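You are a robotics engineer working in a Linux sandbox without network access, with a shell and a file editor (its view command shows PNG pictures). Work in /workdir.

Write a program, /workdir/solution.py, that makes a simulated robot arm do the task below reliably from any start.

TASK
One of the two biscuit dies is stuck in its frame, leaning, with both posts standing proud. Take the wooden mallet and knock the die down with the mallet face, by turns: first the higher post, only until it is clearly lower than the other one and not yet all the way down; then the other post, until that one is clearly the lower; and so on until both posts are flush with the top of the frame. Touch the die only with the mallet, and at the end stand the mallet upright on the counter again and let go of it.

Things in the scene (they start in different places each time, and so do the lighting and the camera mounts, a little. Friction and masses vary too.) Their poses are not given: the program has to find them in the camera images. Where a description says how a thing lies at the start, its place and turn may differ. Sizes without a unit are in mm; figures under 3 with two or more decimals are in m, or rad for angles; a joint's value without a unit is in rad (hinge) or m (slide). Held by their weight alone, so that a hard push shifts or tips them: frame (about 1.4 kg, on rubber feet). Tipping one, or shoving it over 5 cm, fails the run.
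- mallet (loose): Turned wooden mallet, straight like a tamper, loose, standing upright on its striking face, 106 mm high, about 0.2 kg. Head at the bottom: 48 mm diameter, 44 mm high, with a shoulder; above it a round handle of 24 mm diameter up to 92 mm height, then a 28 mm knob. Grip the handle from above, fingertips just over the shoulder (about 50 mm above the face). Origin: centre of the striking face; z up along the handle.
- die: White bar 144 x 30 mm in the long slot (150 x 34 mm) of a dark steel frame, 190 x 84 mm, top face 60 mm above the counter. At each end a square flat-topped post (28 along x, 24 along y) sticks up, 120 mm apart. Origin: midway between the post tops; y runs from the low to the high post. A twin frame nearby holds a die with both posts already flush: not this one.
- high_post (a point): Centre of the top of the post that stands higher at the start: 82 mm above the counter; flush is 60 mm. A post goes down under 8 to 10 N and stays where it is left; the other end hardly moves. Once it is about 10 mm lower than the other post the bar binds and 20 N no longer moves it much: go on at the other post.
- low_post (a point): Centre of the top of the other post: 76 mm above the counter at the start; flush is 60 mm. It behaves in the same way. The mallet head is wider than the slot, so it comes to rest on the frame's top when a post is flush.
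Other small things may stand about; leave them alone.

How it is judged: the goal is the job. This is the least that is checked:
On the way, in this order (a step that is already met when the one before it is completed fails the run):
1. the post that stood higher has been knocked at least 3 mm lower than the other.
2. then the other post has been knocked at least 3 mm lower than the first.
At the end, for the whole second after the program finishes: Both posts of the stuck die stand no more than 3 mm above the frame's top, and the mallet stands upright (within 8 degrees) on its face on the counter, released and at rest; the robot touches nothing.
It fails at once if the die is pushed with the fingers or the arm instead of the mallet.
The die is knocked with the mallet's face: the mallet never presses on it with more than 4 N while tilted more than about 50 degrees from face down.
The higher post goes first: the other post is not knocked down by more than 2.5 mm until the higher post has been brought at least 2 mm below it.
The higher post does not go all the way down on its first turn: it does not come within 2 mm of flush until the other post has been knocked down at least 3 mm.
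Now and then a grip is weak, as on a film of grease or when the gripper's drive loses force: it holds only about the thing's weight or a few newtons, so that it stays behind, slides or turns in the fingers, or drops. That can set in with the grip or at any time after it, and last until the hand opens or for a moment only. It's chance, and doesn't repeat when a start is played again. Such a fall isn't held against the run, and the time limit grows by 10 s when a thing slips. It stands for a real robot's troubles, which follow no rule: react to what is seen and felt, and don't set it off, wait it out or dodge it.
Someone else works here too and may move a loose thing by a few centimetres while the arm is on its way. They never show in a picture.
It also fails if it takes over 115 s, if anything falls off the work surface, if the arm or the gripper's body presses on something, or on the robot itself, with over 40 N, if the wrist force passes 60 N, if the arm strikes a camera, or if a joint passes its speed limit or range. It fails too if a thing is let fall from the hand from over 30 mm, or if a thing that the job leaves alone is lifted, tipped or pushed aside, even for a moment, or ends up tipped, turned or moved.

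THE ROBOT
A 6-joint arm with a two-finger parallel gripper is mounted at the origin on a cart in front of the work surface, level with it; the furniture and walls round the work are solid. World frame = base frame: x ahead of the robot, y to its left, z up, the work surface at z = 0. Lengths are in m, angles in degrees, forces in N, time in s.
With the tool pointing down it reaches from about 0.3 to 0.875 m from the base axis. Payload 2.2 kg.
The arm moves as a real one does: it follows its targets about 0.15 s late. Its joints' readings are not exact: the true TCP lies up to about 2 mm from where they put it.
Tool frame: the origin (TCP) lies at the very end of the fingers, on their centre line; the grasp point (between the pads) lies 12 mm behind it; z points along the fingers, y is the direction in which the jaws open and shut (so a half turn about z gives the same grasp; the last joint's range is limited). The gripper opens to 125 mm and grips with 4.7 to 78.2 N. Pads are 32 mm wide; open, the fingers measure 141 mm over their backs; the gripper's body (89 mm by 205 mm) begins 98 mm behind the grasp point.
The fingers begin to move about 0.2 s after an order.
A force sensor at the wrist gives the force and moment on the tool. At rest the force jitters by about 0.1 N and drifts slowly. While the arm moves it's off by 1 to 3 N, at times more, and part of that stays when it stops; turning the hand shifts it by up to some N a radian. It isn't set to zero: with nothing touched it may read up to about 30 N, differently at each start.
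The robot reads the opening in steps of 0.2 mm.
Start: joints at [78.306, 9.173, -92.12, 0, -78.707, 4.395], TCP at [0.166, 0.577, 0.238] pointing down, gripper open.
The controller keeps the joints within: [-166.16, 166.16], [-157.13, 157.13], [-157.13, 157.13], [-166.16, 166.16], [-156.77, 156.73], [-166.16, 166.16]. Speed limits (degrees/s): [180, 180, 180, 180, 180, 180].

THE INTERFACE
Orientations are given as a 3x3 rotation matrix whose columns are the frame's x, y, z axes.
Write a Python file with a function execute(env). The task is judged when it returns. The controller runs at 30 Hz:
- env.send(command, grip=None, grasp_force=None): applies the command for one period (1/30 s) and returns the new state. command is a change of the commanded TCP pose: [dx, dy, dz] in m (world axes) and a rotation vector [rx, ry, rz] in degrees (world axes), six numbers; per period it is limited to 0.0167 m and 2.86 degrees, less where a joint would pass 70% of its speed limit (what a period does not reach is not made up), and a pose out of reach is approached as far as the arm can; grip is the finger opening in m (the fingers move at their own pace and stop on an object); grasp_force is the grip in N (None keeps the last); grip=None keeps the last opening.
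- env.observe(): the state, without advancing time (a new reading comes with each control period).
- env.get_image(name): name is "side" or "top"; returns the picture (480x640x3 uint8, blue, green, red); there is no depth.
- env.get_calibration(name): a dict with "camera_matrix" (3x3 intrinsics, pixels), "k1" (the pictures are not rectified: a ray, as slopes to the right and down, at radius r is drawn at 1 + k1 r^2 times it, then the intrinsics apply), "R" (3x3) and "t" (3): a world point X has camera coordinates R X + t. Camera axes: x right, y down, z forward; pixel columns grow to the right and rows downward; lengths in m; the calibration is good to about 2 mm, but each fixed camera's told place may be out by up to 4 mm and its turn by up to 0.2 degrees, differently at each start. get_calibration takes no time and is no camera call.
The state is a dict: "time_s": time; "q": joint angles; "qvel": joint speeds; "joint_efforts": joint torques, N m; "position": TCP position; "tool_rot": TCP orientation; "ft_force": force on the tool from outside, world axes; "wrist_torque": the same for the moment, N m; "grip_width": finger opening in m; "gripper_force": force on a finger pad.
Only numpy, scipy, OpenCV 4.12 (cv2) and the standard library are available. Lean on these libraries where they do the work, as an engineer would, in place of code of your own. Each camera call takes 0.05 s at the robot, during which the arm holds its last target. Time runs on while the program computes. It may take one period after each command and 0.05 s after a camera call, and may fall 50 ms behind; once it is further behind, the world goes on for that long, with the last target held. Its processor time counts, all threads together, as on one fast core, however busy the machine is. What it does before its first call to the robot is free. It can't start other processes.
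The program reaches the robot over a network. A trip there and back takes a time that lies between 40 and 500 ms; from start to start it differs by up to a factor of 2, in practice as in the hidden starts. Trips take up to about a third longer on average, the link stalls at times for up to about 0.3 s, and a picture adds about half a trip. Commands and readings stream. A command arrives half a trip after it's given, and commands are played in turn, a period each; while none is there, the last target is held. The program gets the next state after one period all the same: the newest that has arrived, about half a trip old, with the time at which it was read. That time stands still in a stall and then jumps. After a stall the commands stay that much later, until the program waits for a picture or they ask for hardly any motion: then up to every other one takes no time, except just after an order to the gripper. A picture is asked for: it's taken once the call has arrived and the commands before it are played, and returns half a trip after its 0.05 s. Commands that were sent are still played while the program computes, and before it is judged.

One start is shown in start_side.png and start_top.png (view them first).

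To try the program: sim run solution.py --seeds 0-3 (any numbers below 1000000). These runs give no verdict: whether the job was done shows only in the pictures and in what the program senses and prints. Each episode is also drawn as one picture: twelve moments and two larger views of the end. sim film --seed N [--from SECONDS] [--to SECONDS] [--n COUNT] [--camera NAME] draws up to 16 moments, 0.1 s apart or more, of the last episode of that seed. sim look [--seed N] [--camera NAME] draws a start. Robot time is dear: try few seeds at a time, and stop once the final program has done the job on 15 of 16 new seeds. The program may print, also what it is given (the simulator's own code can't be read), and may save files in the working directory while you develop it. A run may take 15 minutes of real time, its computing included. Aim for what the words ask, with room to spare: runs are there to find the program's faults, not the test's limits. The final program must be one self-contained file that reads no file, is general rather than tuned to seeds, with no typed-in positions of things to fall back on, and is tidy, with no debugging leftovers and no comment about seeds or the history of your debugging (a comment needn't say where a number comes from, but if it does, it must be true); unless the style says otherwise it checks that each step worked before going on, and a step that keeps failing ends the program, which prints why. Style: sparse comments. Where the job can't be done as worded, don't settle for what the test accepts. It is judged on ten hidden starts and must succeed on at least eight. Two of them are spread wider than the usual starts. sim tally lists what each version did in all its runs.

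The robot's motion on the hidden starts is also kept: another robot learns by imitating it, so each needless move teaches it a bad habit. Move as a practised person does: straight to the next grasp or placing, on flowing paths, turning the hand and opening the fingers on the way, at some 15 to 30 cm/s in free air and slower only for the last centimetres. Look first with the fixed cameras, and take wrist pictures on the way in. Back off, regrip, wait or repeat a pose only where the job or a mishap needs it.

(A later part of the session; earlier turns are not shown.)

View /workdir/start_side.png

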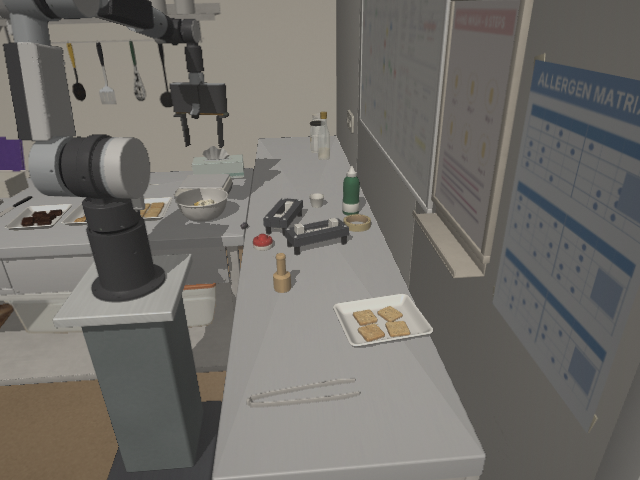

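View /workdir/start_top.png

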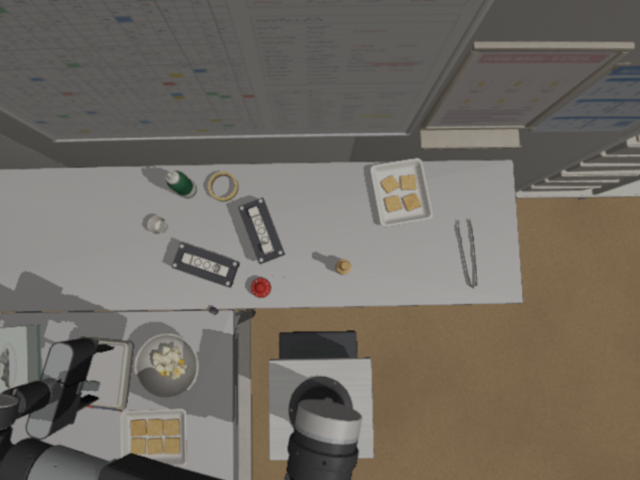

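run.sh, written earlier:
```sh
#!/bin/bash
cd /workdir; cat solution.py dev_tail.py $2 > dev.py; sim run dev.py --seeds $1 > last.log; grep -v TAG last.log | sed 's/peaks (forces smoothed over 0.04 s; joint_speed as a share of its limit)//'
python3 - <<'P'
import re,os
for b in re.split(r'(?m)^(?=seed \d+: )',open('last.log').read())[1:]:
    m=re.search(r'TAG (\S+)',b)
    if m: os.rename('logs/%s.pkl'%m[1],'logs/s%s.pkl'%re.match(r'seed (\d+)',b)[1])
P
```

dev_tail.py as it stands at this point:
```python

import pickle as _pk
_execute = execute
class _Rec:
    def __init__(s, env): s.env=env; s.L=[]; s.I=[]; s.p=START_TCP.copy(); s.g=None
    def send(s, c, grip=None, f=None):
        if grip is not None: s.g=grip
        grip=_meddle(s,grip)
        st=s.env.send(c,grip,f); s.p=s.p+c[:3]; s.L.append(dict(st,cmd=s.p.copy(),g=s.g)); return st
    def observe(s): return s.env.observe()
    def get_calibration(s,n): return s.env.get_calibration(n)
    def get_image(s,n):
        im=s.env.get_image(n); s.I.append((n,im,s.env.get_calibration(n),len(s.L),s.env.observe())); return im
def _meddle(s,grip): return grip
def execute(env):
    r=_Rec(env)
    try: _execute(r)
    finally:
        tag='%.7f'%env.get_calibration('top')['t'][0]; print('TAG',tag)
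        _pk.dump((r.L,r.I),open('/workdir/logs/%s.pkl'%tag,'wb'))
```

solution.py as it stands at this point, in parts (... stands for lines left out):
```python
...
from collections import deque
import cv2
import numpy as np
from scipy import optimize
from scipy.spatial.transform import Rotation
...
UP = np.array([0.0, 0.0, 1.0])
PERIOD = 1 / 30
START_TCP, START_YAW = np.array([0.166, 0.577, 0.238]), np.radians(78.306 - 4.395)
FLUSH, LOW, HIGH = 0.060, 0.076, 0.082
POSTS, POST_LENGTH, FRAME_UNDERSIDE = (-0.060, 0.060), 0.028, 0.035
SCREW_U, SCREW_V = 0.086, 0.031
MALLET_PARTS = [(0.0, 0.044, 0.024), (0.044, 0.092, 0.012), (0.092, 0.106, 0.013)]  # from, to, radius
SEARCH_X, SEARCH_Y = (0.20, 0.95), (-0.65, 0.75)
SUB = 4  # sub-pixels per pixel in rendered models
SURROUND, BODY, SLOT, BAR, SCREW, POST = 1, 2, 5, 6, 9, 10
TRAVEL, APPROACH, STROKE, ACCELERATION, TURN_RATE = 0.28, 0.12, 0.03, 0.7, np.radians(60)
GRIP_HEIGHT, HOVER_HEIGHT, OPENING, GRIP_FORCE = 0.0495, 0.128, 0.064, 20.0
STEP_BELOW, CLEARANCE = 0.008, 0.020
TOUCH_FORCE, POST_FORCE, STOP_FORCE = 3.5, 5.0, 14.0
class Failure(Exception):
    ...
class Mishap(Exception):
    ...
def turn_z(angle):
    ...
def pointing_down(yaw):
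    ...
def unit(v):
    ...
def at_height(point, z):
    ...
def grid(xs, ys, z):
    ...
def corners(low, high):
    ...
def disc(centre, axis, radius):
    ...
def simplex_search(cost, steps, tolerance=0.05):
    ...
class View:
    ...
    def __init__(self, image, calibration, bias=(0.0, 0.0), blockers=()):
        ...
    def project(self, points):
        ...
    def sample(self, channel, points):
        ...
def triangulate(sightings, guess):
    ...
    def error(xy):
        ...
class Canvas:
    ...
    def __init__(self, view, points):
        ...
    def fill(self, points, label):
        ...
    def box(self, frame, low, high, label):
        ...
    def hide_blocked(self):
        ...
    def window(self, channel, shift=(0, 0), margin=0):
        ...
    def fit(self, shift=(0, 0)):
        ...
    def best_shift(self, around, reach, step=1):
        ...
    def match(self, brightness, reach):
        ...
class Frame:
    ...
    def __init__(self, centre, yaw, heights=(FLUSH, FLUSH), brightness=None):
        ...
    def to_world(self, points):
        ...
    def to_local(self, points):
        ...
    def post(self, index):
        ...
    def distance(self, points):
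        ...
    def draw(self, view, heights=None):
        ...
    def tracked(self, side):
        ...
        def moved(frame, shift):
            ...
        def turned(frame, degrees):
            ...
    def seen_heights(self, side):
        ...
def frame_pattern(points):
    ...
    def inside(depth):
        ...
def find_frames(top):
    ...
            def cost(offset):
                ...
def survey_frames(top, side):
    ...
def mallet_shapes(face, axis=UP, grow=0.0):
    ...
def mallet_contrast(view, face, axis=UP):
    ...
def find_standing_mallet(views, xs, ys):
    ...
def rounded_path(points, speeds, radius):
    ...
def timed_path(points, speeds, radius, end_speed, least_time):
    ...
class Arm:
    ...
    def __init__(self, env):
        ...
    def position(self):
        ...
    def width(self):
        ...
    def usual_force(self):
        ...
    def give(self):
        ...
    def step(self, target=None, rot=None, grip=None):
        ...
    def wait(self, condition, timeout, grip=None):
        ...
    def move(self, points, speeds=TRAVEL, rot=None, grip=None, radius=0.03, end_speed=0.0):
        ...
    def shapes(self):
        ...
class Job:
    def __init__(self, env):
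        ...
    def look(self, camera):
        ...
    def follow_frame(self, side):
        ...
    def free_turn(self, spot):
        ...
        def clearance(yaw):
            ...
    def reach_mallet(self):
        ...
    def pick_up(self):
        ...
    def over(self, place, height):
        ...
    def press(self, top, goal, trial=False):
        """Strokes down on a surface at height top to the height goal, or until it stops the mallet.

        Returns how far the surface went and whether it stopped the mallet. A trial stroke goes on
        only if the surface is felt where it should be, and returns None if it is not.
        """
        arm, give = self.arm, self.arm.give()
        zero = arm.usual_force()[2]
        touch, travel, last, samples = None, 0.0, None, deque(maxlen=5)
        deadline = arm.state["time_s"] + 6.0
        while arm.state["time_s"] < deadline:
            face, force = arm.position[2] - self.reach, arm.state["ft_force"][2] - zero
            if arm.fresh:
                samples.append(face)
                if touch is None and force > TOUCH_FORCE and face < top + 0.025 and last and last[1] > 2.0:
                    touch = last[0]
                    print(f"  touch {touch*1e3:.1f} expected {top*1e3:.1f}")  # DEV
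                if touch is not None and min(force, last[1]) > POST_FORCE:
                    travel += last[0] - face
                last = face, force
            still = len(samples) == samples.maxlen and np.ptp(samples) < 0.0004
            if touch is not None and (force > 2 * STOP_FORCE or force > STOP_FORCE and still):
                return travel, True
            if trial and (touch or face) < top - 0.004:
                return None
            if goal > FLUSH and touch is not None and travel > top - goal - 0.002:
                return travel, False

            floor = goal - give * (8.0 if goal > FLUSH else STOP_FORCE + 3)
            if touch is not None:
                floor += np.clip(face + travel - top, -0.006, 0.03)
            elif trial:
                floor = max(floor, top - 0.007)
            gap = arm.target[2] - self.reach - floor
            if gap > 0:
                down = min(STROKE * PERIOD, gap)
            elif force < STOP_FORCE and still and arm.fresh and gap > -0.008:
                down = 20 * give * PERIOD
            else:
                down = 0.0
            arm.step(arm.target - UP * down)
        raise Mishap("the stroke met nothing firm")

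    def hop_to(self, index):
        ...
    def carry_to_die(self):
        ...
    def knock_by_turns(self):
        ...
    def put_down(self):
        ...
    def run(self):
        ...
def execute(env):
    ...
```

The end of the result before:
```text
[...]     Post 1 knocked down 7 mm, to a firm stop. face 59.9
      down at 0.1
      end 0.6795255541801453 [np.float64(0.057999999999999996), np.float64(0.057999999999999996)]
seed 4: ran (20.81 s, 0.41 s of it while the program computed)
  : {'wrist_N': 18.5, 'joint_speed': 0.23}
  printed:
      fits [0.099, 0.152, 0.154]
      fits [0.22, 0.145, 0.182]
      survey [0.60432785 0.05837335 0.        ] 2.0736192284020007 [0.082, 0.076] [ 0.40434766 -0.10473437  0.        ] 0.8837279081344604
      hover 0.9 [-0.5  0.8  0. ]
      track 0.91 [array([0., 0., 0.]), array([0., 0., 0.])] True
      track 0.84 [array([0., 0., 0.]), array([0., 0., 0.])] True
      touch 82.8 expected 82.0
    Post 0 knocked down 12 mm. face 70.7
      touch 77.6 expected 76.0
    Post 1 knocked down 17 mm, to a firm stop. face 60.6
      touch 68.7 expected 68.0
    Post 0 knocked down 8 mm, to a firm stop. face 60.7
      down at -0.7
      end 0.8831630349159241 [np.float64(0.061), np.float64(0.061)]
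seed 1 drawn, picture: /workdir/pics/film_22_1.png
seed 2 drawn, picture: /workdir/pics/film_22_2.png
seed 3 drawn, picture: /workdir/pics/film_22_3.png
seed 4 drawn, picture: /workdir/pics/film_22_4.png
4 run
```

```bash
cd /workdir; cat > show.py <<'E'
import pickle,sys,numpy as np
np.set_printoptions(suppress=True,precision=1,linewidth=200,floatmode='fixed')
L,I=pickle.load(open(f'logs/s{sys.argv[1]}.pkl','rb')); a,b,n=float(sys.argv[2]),float(sys.argv[3]),int(sys.argv[4])
for k,s in enumerate(L):
    if a<=s['time_s']<=b and k%n==0: print(round(s['time_s'],2),s['cmd']*1e3,s['position']*1e3,s['ft_force'],np.round(s['wrist_torque']*100).astype(int),round(s['grip_width']*1e3,1),round(s['gripper_force'],1))
E
python3 show.py 2 5 15 3
```

View /workdir/pics/film_22_2.png

```text
5.04 [ 422.4 -208.5   86.4] [ 425.7 -209.8  123.2] [-2.5 -3.9 -9.5] [ 13 -10  -3] 64.0 0.0
5.11 [ 422.4 -208.5   74.8] [ 424.7 -209.5  116.0] [ -1.5  -5.0 -11.6] [15 -7 -2] 64.0 0.0
5.22 [ 422.4 -208.5   63.2] [ 422.4 -208.9  102.7] [ -2.2  -3.5 -11.7] [16  0 -2] 64.0 0.0
5.34 [ 422.4 -208.5   53.3] [ 423.3 -209.3   91.8] [ -1.9  -3.6 -10.4] [14 -8 -3] 64.0 0.0
5.43 [ 422.4 -208.5   49.5] [ 423.0 -209.2   81.4] [ -2.3  -3.0 -10.2] [15 -3 -2] 64.0 0.0
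5.51 [ 422.4 -208.5   49.5] [ 422.8 -209.1   72.7] [ -3.6  -3.6 -10.5] [15 -4 -3] 64.0 0.0
5.62 [ 422.4 -208.5   49.5] [ 422.3 -209.0   59.7] [ -2.1  -3.4 -10.8] [14 -5 -3] 64.0 0.0
5.71 [ 422.4 -208.5   49.5] [ 421.6 -208.7   53.2] [ -1.3  -3.8 -11.3] [14 -3 -3] 64.0 0.0
5.84 [ 422.4 -208.5   49.5] [ 422.6 -209.1   50.6] [ -2.0  -3.7 -10.3] [15 -4 -4] 64.0 0.0
5.92 [ 422.4 -208.5   49.5] [ 423.1 -209.3   50.7] [ -2.1  -3.9 -10.2] [14 -5 -2] 54.6 0.0
6.04 [ 422.4 -208.5   49.5] [ 423.2 -209.3   50.6] [ -2.1  -3.8 -11.8] [18 -4 -2] 24.8 20.3
6.14 [ 422.4 -208.5   51.7] [ 423.1 -209.3   50.6] [-2.3 -3.7 -9.6] [19 -3 -3] 24.6 20.0
6.23 [ 422.4 -208.5   60.4] [ 423.2 -209.3   50.6] [-2.0 -3.8 -9.1] [18 -5 -3] 24.6 20.0
6.3 [ 422.4 -208.5   76.0] [ 423.2 -209.4   50.5] [-1.9 -3.9 -8.5] [17 -5 -2] 24.6 20.0
6.43 [ 422.4 -208.5   98.2] [ 423.1 -209.3   50.6] [ -0.7  -4.2 -11.6] [ 12 -19  -3] 24.6 20.0
6.53 [ 422.5 -208.5  123.7] [ 419.2 -207.7   53.1] [ -2.2  -4.2 -15.1] [17  7 -3] 24.6 20.0
6.62 [ 424.6 -206.4  142.7] [ 418.9 -207.5   63.5] [ -2.8  -5.0 -15.4] [17 -1 -3] 24.6 20.0
6.73 [ 430.0 -201.0  154.7] [ 421.4 -208.4   86.2] [  0.2  -3.2 -14.5] [ 14 -11  -3] 24.6 20.0
6.83 [ 438.8 -192.3  161.5] [ 422.0 -208.6  109.8] [ -0.9  -3.6 -12.3] [16 -1 -3] 24.6 20.0
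6.9 [ 452.0 -179.0  163.1] [ 423.2 -209.0  125.3] [ -2.6  -4.7 -10.7] [ 6 -1 -3] 24.6 20.0
7.04 [ 469.9 -161.2  160.4] [ 428.2 -204.8  148.8] [ -2.7  -3.6 -11.7] [ 6  6 -3] 24.6 20.0
7.11 [ 488.9 -142.2  157.6] [ 432.5 -200.2  155.5] [ -1.8  -4.0 -11.0] [ 7  3 -2] 24.6 20.0
7.23 [ 504.2 -126.9  155.3] [ 446.2 -186.9  162.4] [ -2.7  -4.5 -10.8] [ 4  3 -3] 24.6 20.0
7.33 [ 514.7 -116.4  153.7] [ 459.4 -172.7  161.9] [ -3.8  -4.4 -12.4] [ 8  0 -3] 24.6 20.0
7.43 [ 520.6 -110.6  152.8] [ 477.6 -152.9  159.0] [ -2.1  -4.7 -12.1] [16 -6 -3] 24.6 20.0
7.94 [ 521.9 -109.3  151.8] [ 521.0 -110.2  152.9] [ -2.1  -3.8 -12.9] [17 -6 -4] 24.6 20.0
8.03 [ 521.9 -109.3  146.6] [ 521.4 -110.2  153.2] [ -2.2  -3.7 -12.4] [14 -4 -2] 24.6 20.0
8.12 [ 521.9 -109.3  140.8] [ 521.6 -110.2  153.2] [ -1.9  -3.6 -12.4] [16 -4 -2] 24.6 20.0
8.22 [ 521.9 -109.3  136.6] [ 522.4 -110.1  152.9] [ -2.5  -3.9 -12.3] [15 -1 -3] 24.6 20.0
8.34 [ 521.9 -109.3  133.6] [ 524.3 -110.2  149.8] [ -1.7  -3.5 -11.6] [14 -8 -3] 24.6 20.0
8.44 [ 521.9 -109.3  130.6] [ 523.1 -109.9  143.6] [ -1.3  -4.6 -13.0] [15 -7 -3] 24.6 20.0
8.53 [ 521.9 -109.3  127.6] [ 521.9 -109.7  138.6] [ -1.7  -3.4 -13.1] [16 -2 -3] 24.6 20.0
8.63 [ 521.9 -109.3  125.6] [ 522.2 -109.7  135.7] [ -1.8  -4.0 -12.9] [15 -6 -3] 24.6 20.0
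8.73 [ 521.9 -109.3  124.6] [ 523.2 -109.8  134.1] [-1.8 -3.1 -8.1] [36  8 -2] 24.6 20.0
8.82 [ 521.9 -109.3  121.6] [ 523.2 -109.8  131.2] [-2.8 -3.3 -7.8] [39  9 -3] 24.6 20.0
8.94 [ 521.9 -109.3  118.6] [ 522.8 -109.6  127.9] [-2.5 -2.1 -6.3] [57  3 -3] 24.6 22.5
9.02 [ 521.9 -109.3  115.6] [ 522.9 -109.7  126.6] [-2.6 -2.4 -5.9] [48  3 -3] 24.6 22.5
9.12 [ 521.9 -109.3  114.1] [ 522.8 -109.7  124.4] [-2.0 -2.8 -5.7] [47  4 -3] 24.6 22.6
9.24 [ 521.9 -109.3  114.1] [ 522.8 -109.7  121.0] [-2.0 -2.5 -4.7] [53  3 -3] 24.6 22.7
9.34 [ 521.9 -109.3  114.1] [ 522.8 -109.7  118.0] [-1.9 -2.3 -4.0] [58  1 -2] 24.6 22.7
9.4 [ 521.9 -109.3  114.9] [ 522.7 -109.6  116.5] [-1.9 -2.2 -4.4] [61 -6 -3] 24.6 22.7
9.51 [ 521.9 -109.3  121.5] [ 522.8 -109.6  115.5] [-2.2 -2.5 -3.5] [69  4 -3] 24.6 22.9
9.62 [ 521.9 -109.2  133.2] [ 522.8 -109.6  115.4] [-2.5 -2.3 -3.2] [70  9 -2] 24.6 23.1
9.72 [ 521.3 -105.9  142.5] [ 522.8 -109.6  115.4] [-2.3 -2.3 -2.9] [69 10 -3] 24.6 23.1
9.83 [519.9 -97.4 146.4] [ 520.8 -109.5  115.9] [ -1.7  -3.9 -12.6] [16 -7 -4] 24.6 20.3
9.93 [517.3 -82.0 146.6] [ 518.9 -109.3  118.6] [ -2.3  -4.3 -14.8] [17 -4 -3] 24.6 20.0
10.04 [513.6 -59.8 146.6] [ 520.1 -109.4  129.5] [ -2.3  -3.6 -12.1] [ 9 -2 -2] 24.6 20.0
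10.13 [509.2 -33.8 146.6] [ 522.2 -107.6  139.9] [ -1.5  -5.4 -11.3] [  4 -10  -3] 24.6 20.0
10.23 [505.8 -13.5 146.6] [ 521.7 -100.2  146.0] [ -3.0  -5.6 -12.0] [ 3 -2 -3] 24.6 20.0
10.32 [503.5  -0.0 145.9] [520.6 -87.9 148.2] [ -0.5  -6.2 -12.8] [ -2 -13  -2] 24.6 20.0
10.44 [502.3   7.0 140.8] [515.3 -64.0 147.6] [ -2.5  -4.7 -13.0] [ 4 -2 -2] 24.6 20.0
10.53 [502.0   9.0 133.0] [512.1 -43.5 147.9] [ -1.7  -2.4 -13.2] [23 -3 -3] 24.6 20.0
10.63 [502.0   9.1 129.6] [508.2 -20.0 148.2] [ -2.0  -2.7 -14.3] [28 -4 -2] 24.6 20.0
10.72 [502.0   9.1 126.6] [505.5  -5.5 147.8] [ -2.0  -1.5 -12.1] [32 -4 -3] 24.6 20.0
10.82 [502.0   9.1 123.6] [503.9   3.7 144.0] [ -2.0  -3.1 -12.1] [30 -6 -3] 24.6 20.0
10.92 [502.0   9.1 120.6] [502.8   7.2 137.8] [ -2.0  -3.0 -12.0] [26 -8 -2] 24.6 20.0
11.03 [502.0   9.1 117.6] [501.6   7.7 131.6] [ -2.5  -3.6 -12.8] [17 -2 -3] 24.6 20.0
11.13 [502.0   9.1 114.6] [502.3   7.7 128.2] [ -2.1  -3.5 -12.7] [15 -5 -2] 24.6 20.0
11.22 [502.0   9.1 111.6] [502.5   7.7 125.5] [ -1.8  -3.9 -12.4] [15 -7 -4] 24.6 20.0
11.32 [502.0   9.1 108.6] [503.4   7.8 123.6] [-2.9 -4.1 -5.7] [15  8 -2] 24.6 21.6
11.41 [502.0   9.1 105.6] [503.8   8.0 121.5] [-2.3 -4.3 -5.0] [12  5 -2] 24.6 21.9
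11.52 [502.0   9.1 105.0] [503.2   8.2 117.5] [-2.1 -4.4 -6.1] [ 4  1 -4] 24.6 21.9
11.62 [502.0   9.1 105.0] [502.8   8.3 113.8] [-2.0 -3.9 -5.0] [-4  7 -3] 24.6 22.1
11.73 [502.0   9.1 105.0] [502.8   8.3 110.7] [-2.4 -3.9 -4.1] [-11  10  -4] 24.6 22.2
11.81 [502.0   9.1 105.0] [502.9   8.3 108.5] [-2.1 -4.7 -3.8] [-17   6  -3] 24.6 22.2
11.93 [502.0   9.1 105.0] [503.0   8.2 107.1] [-3.1 -4.4  0.1] [-20  27  -2] 24.6 24.2
12.03 [502.0   9.1 105.0] [503.0   8.2 107.1] [-3.4 -4.6  0.8] [-19  39  -2] 24.6 24.3
12.13 [502.0   9.1 105.0] [503.1   8.2 107.1] [-3.6 -4.5  0.7] [-19  40  -3] 24.6 24.3
12.21 [502.0   9.1 105.0] [503.1   8.2 107.1] [-3.5 -4.5  0.7] [-17  40  -3] 24.6 24.3
12.33 [502.0   9.1 105.0] [503.1   8.2 107.1] [-3.6 -4.5  0.7] [-18  39  -2] 24.6 24.3
12.43 [502.0   9.1 105.0] [503.1   8.2 107.1] [-3.8 -4.7  1.0] [-19  40  -3] 24.6 24.3
12.53 [502.0   9.1 105.0] [503.1   8.2 107.1] [-3.7 -4.6  0.8] [-18  40  -3] 24.6 24.3
12.63 [502.0   9.1 105.0] [503.1   8.2 107.1] [-3.5 -4.7  0.8] [-17  41  -2] 24.6 24.3
12.72 [502.0   9.1 105.0] [503.1   8.2 107.1] [-3.6 -4.5  0.9] [-19  39  -2] 24.6 24.3
12.84 [502.0   9.1 105.0] [503.1   8.2 107.1] [-3.4 -4.5  0.8] [-18  41  -3] 24.6 24.3
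12.92 [502.0   9.1 105.0] [503.1   8.2 107.1] [-3.6 -4.5  0.8] [-18  40  -2] 24.6 24.3
13.03 [502.0   9.1 105.0] [503.1   8.2 107.1] [-3.5 -4.6  0.7] [-18  40  -4] 24.6 24.3
13.14 [502.0   9.1 105.0] [503.1   8.2 107.1] [-3.6 -4.5  0.8] [-18  40  -3] 24.6 24.3
13.23 [502.0   9.1 105.0] [503.1   8.2 107.1] [-3.7 -4.4  0.8] [-18  40  -3] 24.6 24.3
13.33 [502.0   9.1 105.0] [503.1   8.2 107.1] [-3.8 -4.6  0.8] [-18  40  -3] 24.6 24.3
13.43 [502.0   9.1 105.0] [503.1   8.2 107.1] [-3.6 -4.6  0.8] [-18  40  -3] 24.6 24.3
13.53 [502.0   9.1 105.0] [503.1   8.2 107.1] [-3.7 -4.4  0.7] [-18  40  -2] 24.6 24.3
13.63 [502.0   9.1 105.0] [503.1   8.2 107.1] [-3.4 -4.6  0.9] [-18  40  -2] 24.6 24.3
13.72 [502.0   9.1 105.0] [503.1   8.2 107.1] [-3.5 -4.6  0.9] [-18  39  -3] 24.6 24.3
13.81 [502.0   9.1 105.0] [503.1   8.2 107.1] [-3.8 -4.4  1.0] [-19  39  -2] 24.6 24.3
13.93 [502.0   9.1 105.0] [503.1   8.2 107.1] [-3.4 -4.4  0.8] [-18  40  -3] 24.6 24.3
14.04 [502.0   9.1 105.0] [503.1   8.2 107.1] [-3.6 -4.4  0.8] [-18  39  -3] 24.6 24.3
14.13 [502.0   9.1 105.0] [503.1   8.2 107.1] [-3.6 -4.6  0.8] [-18  40  -3] 24.6 24.3
14.23 [502.0   9.1 105.0] [503.1   8.2 107.1] [-3.6 -4.6  0.9] [-19  40  -3] 24.6 24.3
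14.32 [502.0   9.1 105.0] [503.1   8.2 107.1] [-3.6 -4.4  1.0] [-19  39  -3] 24.6 24.3
14.44 [502.0   9.1 105.0] [503.1   8.2 107.1] [-3.5 -4.5  0.9] [-18  39  -4] 24.6 24.3
14.54 [502.0   9.1 105.0] [503.1   8.2 107.1] [-3.8 -4.5  0.8] [-19  40  -3] 24.6 24.3
14.62 [502.0   9.1 105.0] [503.1   8.2 107.1] [-3.7 -4.6  0.9] [-18  40  -3] 24.6 24.3
14.71 [502.0   9.1 105.0] [503.1   8.2 107.1] [-3.5 -4.4  0.8] [-18  40  -4] 24.6 24.3
14.83 [502.0   9.1 105.0] [503.1   8.2 107.1] [-3.6 -4.5  0.8] [-19  41  -4] 24.6 24.3
14.94 [502.0   9.1 105.0] [503.1   8.2 107.1] [-3.6 -4.5  0.8] [-19  39  -3] 24.6 24.3
```

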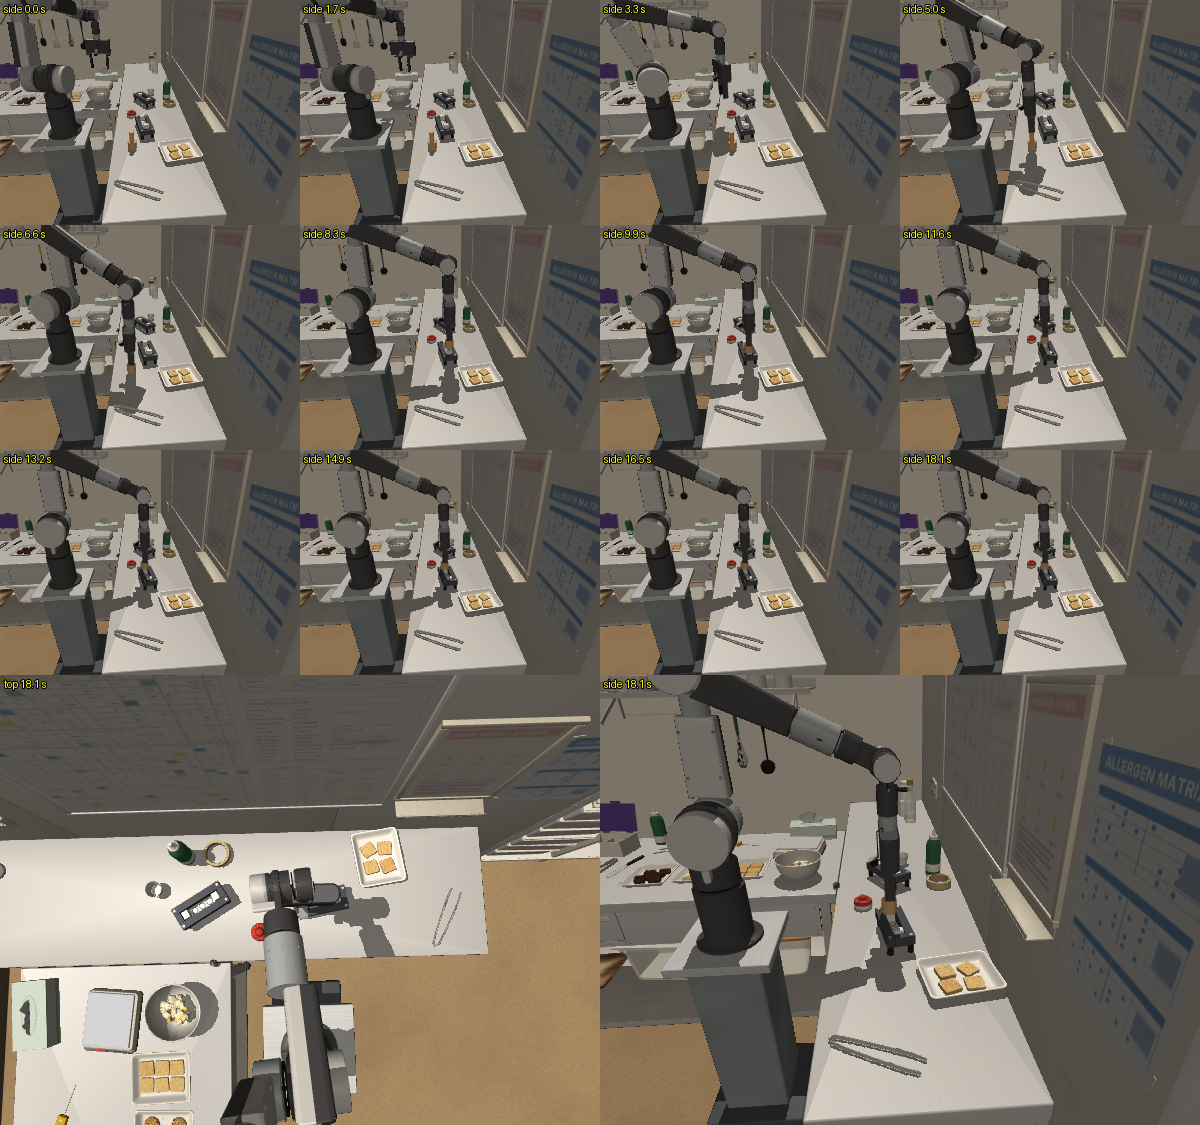

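```bash
cd /workdir; cat > e3_tail.py <<'E'
def _execute(env):
    j=Job(env); j.reach_mallet(); a=j.arm
    a.move([j.stand+UP*.088],.1); a.wait(lambda:False,1.0,grip=0.); z=a.usual_force()[2]
    while a.target[2]>.045 and a.state['ft_force'][2]-z<38:
        a.step(a.target-UP*(.0001 if a.target[2]>.080 or a.target[2]<.05 else .0003))
    a.wait(lambda:False,.4)
E
./run.sh 0-2 e3_tail.py | grep -v fits; for s in 0 1 2; do echo; python3 show.py $s 5.5 16 10; done
```

```text
seed 0: ran (11.23 s, 0.22 s of it while the program computed)
  : {'wrist_N': 42.94, 'joint_speed': 0.22}
  printed:
      survey [0.64115162 0.08557819 0.        ] 1.8153436214585519 [0.082, 0.076] [ 0.50551074 -0.25517578  0.        ] 0.8826968669891357
seed 1: ran (10.59 s, 0.21 s of it while the program computed)
  : {'wrist_N': 40.91, 'joint_speed': 0.2}
  printed:
      survey [0.4159722  0.25844574 0.        ] 1.551164059203846 [0.082, 0.076] [ 0.54378784 -0.09227832  0.        ] 0.8858777582645416
seed 2: ran (10.42 s, 0.24 s of it while the program computed)
  : {'wrist_N': 40.81, 'joint_speed': 0.23}; upsets: ['frame was moved 19 mm at 3.6 s']
  printed:
      survey [ 0.49506308 -0.04175913  0.        ] 1.737274811107174 [0.082, 0.076] [ 0.42244604 -0.20853931  0.        ] 0.8952696025371552
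seed 0 drawn, picture: /workdir/pics/film_25_0.png
seed 1 drawn, picture: /workdir/pics/film_25_1.png
seed 2 drawn, picture: /workdir/pics/film_25_2.png
3 run

5.66 [ 505.5 -255.2   88.0] [ 505.8 -255.7   89.1] [  9.9   1.2 -12.1] [-12 -30  -9] 63.0 0.0
6.01 [ 505.5 -255.2   88.0] [ 506.1 -255.8   89.0] [  9.6   1.3 -11.7] [ -8 -32  -8] 25.6 20.0
6.35 [ 505.5 -255.2   87.4] [ 506.1 -255.8   88.9] [ 9.3  1.6 -9.5] [ -1 -23  -7] 25.6 20.0
6.67 [ 505.5 -255.2   86.4] [ 506.1 -255.8   88.9] [ 8.7  2.2 -5.2] [14 -8 -8] 25.6 20.0
7.02 [ 505.5 -255.2   85.4] [ 506.3 -255.9   88.9] [ 7.6  2.8 -0.9] [34 17 -8] 25.6 20.0
7.35 [ 505.5 -255.2   84.4] [ 506.6 -256.1   88.9] [7.0 3.6 3.7] [54 39 -9] 25.6 20.0
7.67 [ 505.5 -255.2   83.4] [ 507.0 -256.3   88.9] [6.1 4.0 7.5] [73 58 -7] 25.6 20.0
8.0 [ 505.5 -255.2   82.4] [ 507.4 -256.5   88.9] [ 5.4  4.7 11.9] [91 75 -7] 25.6 20.0
8.29 [ 505.5 -255.2   81.4] [ 507.8 -256.6   88.9] [ 5.1  5.2 15.4] [105  89  -9] 25.6 20.0
8.67 [ 505.5 -255.2   80.4] [ 508.4 -256.9   88.9] [ 4.3  5.3 20.1] [119 104  -8] 25.6 20.0
9.02 [ 505.5 -255.2   78.2] [ 509.3 -257.5   88.9] [ 4.0  5.4 24.1] [110 111 -10] 25.6 20.0
9.32 [ 505.5 -255.2   76.7] [ 510.4 -258.3   88.7] [ 3.8  4.8 29.2] [ 93 114 -11] 25.6 20.0

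5.56 [543.8 -92.3  88.0] [544.4 -92.9  88.9] [-4.2 -7.0 -1.5] [ -1   6 -13] 25.6 20.0
5.89 [543.8 -92.3  87.0] [544.4 -93.0  88.9] [-4.7 -7.1  0.4] [ -7   6 -13] 25.6 20.0
6.23 [543.8 -92.3  86.0] [545.0 -93.2  88.8] [-5.1 -7.2  4.9] [ -7  19 -13] 25.6 20.0
6.57 [543.8 -92.3  85.0] [545.4 -93.4  88.7] [-5.8 -7.1  8.7] [ -1  40 -13] 25.6 20.0
6.91 [543.8 -92.3  84.0] [545.8 -93.6  88.7] [-6.8 -7.2 12.7] [  5  63 -12] 25.6 20.0
7.22 [543.8 -92.3  83.0] [546.1 -93.9  88.6] [-7.5 -7.4 16.9] [  5  84 -12] 25.6 20.0
7.56 [543.8 -92.3  82.0] [546.5 -94.1  88.5] [-8.6 -7.2 21.3] [ 11 109 -11] 25.6 20.0
7.88 [543.8 -92.3  81.0] [546.8 -94.4  88.4] [-9.2 -7.2 24.5] [  1 129 -12] 25.6 20.0
8.22 [543.8 -92.3  80.0] [547.2 -94.7  88.3] [-10.3  -7.2  28.8] [ -3 150 -13] 25.6 20.0
8.55 [543.8 -92.3  77.0] [547.8 -95.0  88.2] [-10.9  -6.9  32.6] [ -4 167 -15] 25.6 20.0
8.9 [543.8 -92.3  76.1] [548.4 -95.3  86.3] [-11.5  -7.0  36.0] [-15 179 -13] 25.6 20.0

5.52 [ 422.4 -208.5   88.0] [ 423.1 -209.2   89.0] [-2.2 -3.7 -9.5] [21 -5 -4] 25.6 20.0
5.88 [ 422.4 -208.5   87.8] [ 423.1 -209.3   88.9] [-2.1 -3.9 -7.2] [20 -4 -3] 25.6 20.0
6.21 [ 422.4 -208.5   86.8] [ 423.2 -209.5   88.9] [-2.3 -4.0 -4.2] [17  3 -3] 25.6 20.0
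6.53 [ 422.4 -208.5   85.8] [ 423.2 -209.6   88.8] [-3.3 -3.8  0.8] [30 36 -2] 25.6 20.0
6.88 [ 422.4 -208.5   84.8] [ 423.3 -209.7   88.7] [-4.8 -2.9  6.4] [53 73 -3] 25.6 20.0
7.22 [ 422.4 -208.5   83.8] [ 423.5 -209.8   88.7] [-6.0 -1.8 11.8] [ 79 103  -4] 25.6 20.0
7.55 [ 422.4 -208.5   82.8] [ 423.8 -210.0   88.7] [-7.0 -1.0 17.1] [103 128  -3] 25.6 20.0
7.88 [ 422.4 -208.5   81.8] [ 424.3 -210.2   88.6] [-7.8 -0.7 21.2] [109 145  -4] 25.6 20.0
8.2 [ 422.4 -208.5   80.8] [ 424.9 -210.6   88.5] [-8.0 -0.2 25.5] [114 154  -6] 25.6 20.0
8.53 [ 422.4 -208.5   79.7] [ 425.7 -211.1   88.4] [-8.4  0.1 28.3] [109 160  -6] 25.6 20.0
8.88 [ 422.4 -208.5   79.7] [ 425.8 -211.1   87.3] [-7.6 -0.1 28.1] [116 150  -2] 25.6 20.0
```

```bash
cd /workdir; sed -i 's/            if gap > 0:/            if gap > 1e-4:/' solution.py
python3 - <<'E'
s=open('dev_tail.py').read()
s=s.replace("        tag='%.7f'","""        o=[];last=None
        for q in r.L:
            k=(round(q['grip_width']*1e3,1),int(q['gripper_force']>12)+int(q['gripper_force']>.5))
            if q['g']==0 and q['grip_width']<.04 and k!=last: o.append('%.1f:%s/%.0f'%(q['time_s'],k[0],q['gripper_force']))
            last=k
        print('  grip',' '.join(o[:40]))
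        tag='%.7f'""")
open('dev_tail.py','w').write(s)
E
./run.sh 5-12 | grep -v -e survey -e drawn
```

```text
seed 5: ran (22.12 s, 0.36 s of it while the program computed)
  : {'wrist_N': 19.03, 'joint_speed': 0.23}
  printed:
      fits [0.301, 0.381, 0.373]
      fits [0.263, 0.226, 0.205]
      hover 0.9 [ 0.1 -0.3  0. ]
      track 0.94 [array([0., 0., 0.]), array([0., 0., 0.])] True
      track 0.87 [array([-0.1,  0.9,  0. ]), array([-1.1,  7.1,  0. ])] True
    The frame has been moved.
      touch 82.7 expected 82.0
    Post 1 knocked down 13 mm. face 69.8
      touch 76.7 expected 76.0
    Post 0 knocked down 16 mm, to a firm stop. face 60.3
      touch 68.5 expected 68.0
    Post 1 knocked down 8 mm, to a firm stop. face 60.6
      down at -0.7
      end 0.8736204504966736 [np.float64(0.061), np.float64(0.059)]
      grip 5.9:29.6/0 5.9:24.8/20 6.0:24.6/20
seed 6: ran (21.88 s, 0.35 s of it while the program computed)
  : {'wrist_N': 17.38, 'joint_speed': 0.23}
  printed:
      fits [0.142, 0.206, 0.206]
      fits [0.214, 0.188, 0.145]
      hover 0.92 [-0.6  2.9  0. ]
      track 0.96 [array([0., 0., 0.]), array([0., 0., 0.])] True
      track 0.89 [array([0., 0., 0.]), array([0., 0., 0.])] True
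      touch 82.4 expected 82.0
    Post 1 knocked down 12 mm. face 69.9
      touch 76.6 expected 76.0
    Post 0 knocked down 16 mm, to a firm stop. face 60.2
      touch 68.6 expected 68.0
    Post 1 knocked down 8 mm, to a firm stop. face 60.4
      down at -0.4
      end 0.8400987386703491 [np.float64(0.061), np.float64(0.06)]
      grip 6.1:29.6/1 6.2:24.8/20 6.2:24.6/20
seed 7: ran (24.34 s, 0.35 s of it while the program computed)
  : {'wrist_N': 19.31, 'joint_speed': 0.23}
  printed:
      fits [0.146, 0.199, 0.21]
      fits [0.206, 0.191, 0.171]
      hover 0.92 [-0.4  2.1  0. ]
      track 0.96 [array([1.9, 0. , 0. ]), array([1.9, 0. , 0. ])] True
      track 0.89 [array([0., 0., 0.]), array([0., 0., 0.])] True
      touch 83.0 expected 82.0
    Post 1 knocked down 14 mm. face 68.8
      touch 76.9 expected 76.0
    Post 0 knocked down 16 mm, to a firm stop. face 60.4
      touch 68.5 expected 68.0
    Post 1 knocked down 7 mm, to a firm stop. face 60.7
      down at -0.7
      end 0.9029271006584167 [np.float64(0.057999999999999996), np.float64(0.06)]
      grip 6.1:36.2/0 6.1:27.4/0 6.2:24.6/20
seed 8: ran (20.22 s, 0.36 s of it while the program computed)
  : {'wrist_N': 18.12, 'joint_speed': 0.21}; upsets: ['frame was moved 16 mm at 3.8 s']
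  printed:
      fits [0.224, 0.159, 0.137]
      fits [0.094, 0.159, 0.169]
      hover 0.68 [-0.5  1.8  0. ]
      track 0.88 [array([ 8.3, 12.7,  0. ]), array([ 8.3, 12.7,  0. ])] True
    The frame has been moved.
      track 0.89 [array([0.1, 1.5, 0. ]), array([0.1, 1.5, 0. ])] True
      touch 86.8 expected 82.0
    Post 1 knocked down 12 mm. face 74.8
      touch 81.3 expected 76.0
    Post 0 knocked down 16 mm, to a firm stop. face 65.8
      touch 73.2 expected 68.0
    Post 1 knocked down 8 mm, to a firm stop. face 64.5
      down at -0.0
      end 0.7859698534011841 [np.float64(0.06), np.float64(0.08300000000000002)]
      grip 5.9:31.9/0 6.0:24.8/20 6.0:24.6/20 8.3:24.8/14 8.3:24.6/20
seed 9: ran (22.68 s, 0.33 s of it while the program computed)
  : {'wrist_N': 17.19, 'joint_speed': 0.19}; upsets: ['frame was moved 22 mm at 7.6 s']
  printed:
      fits [0.234, 0.291, 0.272]
      fits [0.271, 0.235, 0.225]
      hover 0.87 [0.1 2.7 0. ]
      track 0.97 [array([-53.5, 153.8,   0. ]), array([-43. , 187.7,   0. ])] True
    The frame has been moved.
      track 0.75 [array([  29.3, -163.8,    0. ]), array([  18.7, -197.6,    0. ])] True
    The frame has been moved.
      touch 82.5 expected 82.0
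    Post 1 knocked down 13 mm. face 69.5
      touch 76.4 expected 76.0
    Post 0 knocked down 16 mm, to a firm stop. face 60.2
      touch 68.2 expected 68.0
    Post 1 knocked down 8 mm, to a firm stop. face 60.0
      down at 0.0
      end 0.8593513369560242 [np.float64(0.08500000000000002), np.float64(0.06)]
      grip 5.6:36.2/0 5.6:29.6/0 5.6:25.2/14 5.7:24.6/20
seed 10: ran (21.59 s, 0.32 s of it while the program computed)
  : {'wrist_N': 18.92, 'joint_speed': 0.23}
  printed:
      fits [0.107, 0.173, 0.179]
      fits [0.206, 0.123, 0.155]
      hover 0.79 [-0.2  1.4  0. ]
      track 0.94 [array([0., 0., 0.]), array([0., 0., 0.])] True
      track 0.85 [array([-0.4,  2.9,  0. ]), array([-0.4,  2.9,  0. ])] True
      touch 83.0 expected 82.0
    Post 0 knocked down 13 mm. face 69.7
      touch 76.9 expected 76.0
    Post 1 knocked down 16 mm, to a firm stop. face 60.3
      touch 68.6 expected 68.0
    Post 0 knocked down 7 mm, to a firm stop. face 60.5
      down at -0.6
      end 0.7871515154838562 [np.float64(0.06), np.float64(0.06)]
      grip 5.9:38.4/0 5.9:29.6/0 6.0:24.8/20 6.0:24.6/20
seed 11: ran (18.77 s, 0.33 s of it while the program computed)
  : {'wrist_N': 14.14, 'joint_speed': 0.21}
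  printed:
      fits [0.237, 0.196, 0.22]
      fits [0.084, 0.147, 0.152]
      hover 0.9 [-0.7  1.1  0. ]
      track 0.88 [array([-0.4,  3.2,  0. ]), array([-0.4,  3.2,  0. ])] True
      track 0.87 [array([1. , 3.2, 0. ]), array([1. , 3.2, 0. ])] True
      touch 87.6 expected 82.0
    Post 0 knocked down 12 mm. face 75.4
      touch 81.9 expected 76.0
    Post 1 knocked down 16 mm, to a firm stop. face 65.5
      touch 73.9 expected 68.0
    Post 0 knocked down 8 mm, to a firm stop. face 65.6
      down at -0.4
      end 0.8821295499801636 [np.float64(0.06), np.float64(0.059)]
      grip 5.6:27.4/0 5.6:24.6/20
seed 12: ran (8.14 s, 0.23 s of it while the program computed)
  : {'wrist_N': 3.06, 'joint_speed': 0.22}
  printed:
      fits [0.18, 0.235, 0.243]
      fits [0.219, 0.164, 0.191]
      hover 0.92 [0.9 1.7 0. ]
      track 0.91 [array([0.2, 2. , 0. ]), array([1.5, 6. , 0. ])] True
    The frame has been moved.
    Stopped: the mallet slipped (fingers at 8 mm).
      grip 5.8:36.2/0 5.8:29.6/0 5.9:24.6/20 6.1:24.8/11 6.1:25.2/5 6.1:25.4/4 6.2:25.6/4 6.5:26.4/4 6.6:19.3/0 6.7:8.1/0
8 run
```

```bash
cd /workdir; python3 show.py 12 5.7 7 1; python3 show.py 11 5.5 8.6 2; sim film --seed 12 --from 5.8 --to 8.1 --n 12 --camera side
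```

```text
5.71 [ 438.6 -196.6   49.5] [ 439.2 -197.2   50.7] [ 3.8 11.0 -2.7] [-63  17   2] 60.9 0.0
5.74 [ 438.6 -196.6   49.5] [ 439.4 -197.3   50.8] [ 3.6 11.2 -2.6] [-62  16   3] 54.6 0.0
5.78 [ 438.6 -196.6   49.5] [ 439.4 -197.3   50.7] [ 3.5 11.2 -2.4] [-63  17   3] 46.9 0.0
5.78 [ 438.6 -196.6   49.5] [ 439.4 -197.3   50.7] [ 3.7 11.2 -2.3] [-61  17   3] 44.9 0.0
5.82 [ 438.6 -196.6   49.5] [ 439.4 -197.3   50.7] [ 3.4 11.2 -2.5] [-61  17   3] 36.2 0.0
5.84 [ 438.6 -196.6   49.5] [ 439.4 -197.3   50.7] [ 3.6 11.1 -2.4] [-64  18   2] 29.6 0.1
5.9 [ 438.6 -196.6   49.5] [ 439.3 -197.2   50.5] [ 3.5 11.2 -0.7] [-64   7   1] 24.6 20.0
5.93 [ 438.6 -196.6   49.5] [ 439.3 -197.2   50.5] [ 3.9 11.2 -3.2] [-59  13   3] 24.6 20.0
5.97 [ 438.6 -196.6   50.3] [ 439.3 -197.3   50.5] [ 3.8 11.1 -1.7] [-60  12   1] 24.6 20.0
6.0 [ 438.6 -196.6   51.7] [ 439.3 -197.3   50.5] [ 3.7 10.9 -1.7] [-60  14  -1] 24.6 20.0
6.04 [ 438.6 -196.6   54.0] [ 439.4 -197.3   50.5] [ 3.6 11.1 -1.4] [-61  13   1] 24.6 20.0
6.08 [ 438.6 -196.6   57.0] [ 439.3 -197.4   50.4] [ 3.8 10.4 -1.6] [-76  15   3] 24.8 11.2
6.11 [ 438.6 -196.6   60.9] [ 439.2 -197.3   50.3] [ 3.8 10.6 -1.7] [-69  16   3] 25.2 4.8
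6.13 [ 438.6 -196.6   65.5] [ 439.2 -197.3   50.3] [ 3.7 10.5 -2.1] [-71  14   3] 25.4 4.0
6.17 [ 438.6 -196.6   70.8] [ 439.1 -197.2   50.2] [ 3.7 10.9 -2.0] [-69  15   3] 25.6 3.7
6.2 [ 438.6 -196.6   77.0] [ 439.1 -197.3   50.2] [ 3.5 10.8 -2.0] [-69  15   1] 25.6 3.7
6.23 [ 438.6 -196.6   83.9] [ 439.1 -197.2   50.2] [ 3.9 10.6 -2.8] [-70  11   2] 25.6 3.7
6.28 [ 438.6 -196.6   91.6] [ 438.5 -197.0   50.6] [ 3.8 10.8 -3.5] [-70   7   2] 25.6 3.6
6.3 [ 438.6 -196.6  100.1] [ 437.6 -196.7   51.3] [ 3.3 10.9 -3.6] [-70  13   2] 25.6 3.6
6.34 [ 438.6 -196.6  109.3] [ 436.1 -196.2   53.3] [ 3.3 11.1 -4.3] [-66  22   3] 25.6 3.6
6.38 [ 438.6 -196.6  118.0] [ 435.3 -195.9   56.0] [ 3.0 10.9 -5.0] [-66  25   1] 25.6 3.6
6.41 [ 438.6 -196.5  126.0] [ 435.3 -195.9   59.9] [ 3.3 10.4 -5.2] [-61  23   3] 25.6 3.6
6.44 [ 438.7 -195.9  133.2] [ 435.7 -196.0   64.8] [ 2.9 10.4 -5.4] [-56  20   3] 25.6 3.6
6.47 [ 438.9 -194.6  139.5] [ 436.4 -196.1   70.6] [ 5.5 12.1 -4.2] [-53  16   3] 25.6 3.6
6.51 [ 439.2 -192.7  144.9] [ 437.0 -196.4   77.1] [ 3.2 10.1 -5.0] [-61  14   3] 25.6 4.2
6.54 [ 439.5 -190.4  149.6] [ 437.3 -196.5   84.1] [ 2.7 11.4 -4.4] [-59  15   4] 26.4 3.6
6.54 [ 439.9 -187.5  153.7] [ 437.3 -196.5   84.1] [ 2.7 11.4 -4.4] [-59  15   4] 26.4 3.6
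6.58 [ 440.4 -184.1  157.1] [ 437.4 -196.5   91.6] [ 2.5 11.2 -4.3] [-55  20   2] 26.4 3.6
6.63 [ 441.0 -180.2  160.0] [ 437.9 -196.6  106.1] [ 3.3 11.5 -1.7] [-51  25   1] 19.3 0.0
6.67 [ 441.7 -175.6  162.4] [ 438.9 -197.1  116.6] [ 3.7 10.6 -1.2] [-62  13   2] 8.1 0.0
5.5 [502.1 -80.4  49.5] [502.9 -81.0  50.7] [-7.3  5.3 -4.3] [-7 -1  8] 44.9 0.0
5.57 [502.1 -80.4  49.5] [502.8 -81.0  50.6] [-7.5  5.3 -4.4] [-7  2  8] 27.4 0.0
5.63 [502.1 -80.4  49.5] [502.8 -81.0  50.6] [-7.5  5.0 -4.0] [-13   2   7] 24.6 20.0
5.69 [502.1 -80.4  51.7] [502.8 -81.0  50.6] [-7.4  5.1 -3.8] [-12   2   9] 24.6 20.0
5.77 [502.1 -80.4  56.8] [502.8 -81.0  50.6] [-7.5  5.3 -2.9] [-8  0  8] 24.6 20.0
5.83 [502.1 -80.4  64.8] [502.9 -81.0  50.6] [-7.4  5.5 -2.2] [-7  1  8] 24.6 20.0
5.88 [502.1 -80.4  75.9] [502.9 -81.0  50.6] [-7.2  5.5 -2.4] [-7  1  7] 24.6 20.0
5.95 [502.1 -80.4  89.9] [502.6 -81.0  50.6] [-5.7  4.6 -6.3] [-16 -16   8] 24.6 20.0
6.03 [502.1 -80.4 106.9] [498.7 -80.4  53.1] [-8.1  4.7 -8.8] [-3 10  8] 24.6 20.0
6.1 [502.1 -80.4 123.5] [498.0 -80.3  59.7] [-8.5  5.1 -7.3] [-7 10  8] 24.6 20.0
6.16 [503.2 -79.5 137.0] [499.4 -80.4  69.2] [-6.4  4.6 -7.1] [-8  0  8] 24.6 20.0
6.22 [506.0 -77.2 147.1] [501.0 -80.5  82.7] [-6.7  4.8 -7.6] [-8 -6  7] 24.6 20.0
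6.3 [510.3 -73.7 154.4] [501.3 -80.6  99.8] [-7.4  4.7 -7.6] [-7  4  6] 24.6 20.0
6.36 [516.1 -69.0 159.4] [502.0 -80.6 114.0] [-7.6  3.9 -5.9] [-7  3  8] 24.6 20.0
6.43 [524.0 -62.7 162.2] [503.9 -80.6 130.6] [-8.3  4.4 -6.2] [-17   5   8] 24.6 20.0
6.5 [534.2 -54.5 162.4] [506.3 -79.1 142.3] [-9.3  4.9 -5.9] [-13   7   9] 24.6 20.0
6.54 [546.7 -44.4 160.5] [508.3 -77.5 148.0] [-8.2  5.0 -5.2] [-13   9   7] 24.6 20.0
6.62 [560.4 -33.4 158.3] [514.0 -72.8 156.4] [-8.6  6.0 -5.9] [-15  12   9] 24.6 20.0
6.69 [572.2 -23.9 156.5] [520.4 -67.4 160.5] [-8.0  4.7 -5.5] [-16  11   8] 24.6 20.0
6.76 [581.6 -16.3 155.0] [529.0 -60.3 162.0] [-7.7  5.8 -5.4] [-15  10   7] 24.6 20.0
6.83 [588.7 -10.5 153.8] [541.0 -50.4 161.3] [-8.1  5.5 -5.5] [-15  10   7] 24.6 20.0
6.9 [593.6  -6.6 153.1] [553.1 -40.2 159.4] [-5.9  4.2 -5.0] [-6 -2  7] 24.6 20.0
6.96 [596.0  -4.7 152.7] [563.1 -31.6 157.4] [-4.8  5.2 -5.8] [-4 -4  8] 24.6 17.4
7.33 [596.6  -4.2 151.8] [595.4  -5.2 152.4] [-7.4  5.3 -6.5] [-5 -2  7] 24.6 20.0
7.42 [596.6  -4.2 148.6] [596.2  -5.1 153.0] [-7.5  5.2 -6.3] [-8  0  8] 24.6 20.0
7.49 [596.6  -4.2 144.7] [596.5  -5.2 153.3] [-7.3  5.2 -6.0] [-9 -1  7] 24.6 20.0
7.57 [596.6  -4.2 140.8] [596.5  -5.1 153.3] [-7.4  5.1 -5.9] [-7  1  8] 24.6 20.0
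7.62 [596.6  -4.2 137.6] [596.5  -5.1 152.9] [-7.9  5.0 -5.5] [-8  5  7] 24.6 20.0
7.7 [596.6  -4.2 135.6] [597.8  -4.9 151.1] [-7.2  5.5 -4.9] [-7 -3  9] 24.6 20.0
7.75 [596.6  -4.2 133.6] [598.4  -4.8 148.8] [-6.6  5.2 -4.8] [-7 -7  7] 24.6 20.0
7.83 [596.6  -4.2 131.6] [597.3  -4.8 143.6] [-7.1  5.5 -5.8] [-8  4  7] 24.6 20.0
7.88 [596.6  -4.2 129.6] [596.7  -4.8 140.7] [-7.9  5.1 -6.4] [-7  4  8] 24.6 20.0
7.95 [596.6  -4.2 127.6] [596.7  -4.8 138.2] [-8.7  6.2 -0.8] [ 4 11  7] 24.6 20.0
8.03 [596.6  -4.2 125.6] [598.5  -4.8 137.7] [-7.7  5.4  1.7] [-1 10  8] 24.6 20.0
8.07 [596.6  -4.2 123.6] [598.6  -4.8 136.3] [-8.2  5.3  1.0] [-3 11  8] 24.6 20.0
8.17 [596.6  -4.2 122.3] [598.1  -4.8 132.9] [-7.3  5.4  0.6] [-5 11  8] 24.6 20.0
8.23 [596.6  -4.2 122.3] [598.1  -4.9 130.8] [-7.8  5.2  1.4] [-6 11  7] 24.6 20.0
8.27 [596.6  -4.2 122.3] [598.0  -5.0 129.8] [-7.6  4.4  1.8] [-11   6   8] 24.6 20.0
8.36 [596.6  -4.2 122.3] [598.1  -4.9 127.1] [-7.9  4.5  2.0] [-8 10  7] 24.6 20.0
8.43 [596.6  -4.2 123.0] [598.0  -4.9 125.3] [-7.9  5.0  1.6] [4 1 8] 24.6 20.0
8.5 [596.6  -4.2 126.7] [598.0  -4.9 124.5] [-7.4  5.3  1.5] [2 4 8] 24.6 20.0
8.56 [596.6  -4.2 133.3] [598.1  -4.9 124.4] [-7.8  5.2  1.9] [5 8 8] 24.6 20.0
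picture: /workdir/pics/part_0_12.png
```

View /workdir/pics/part_0_12.png

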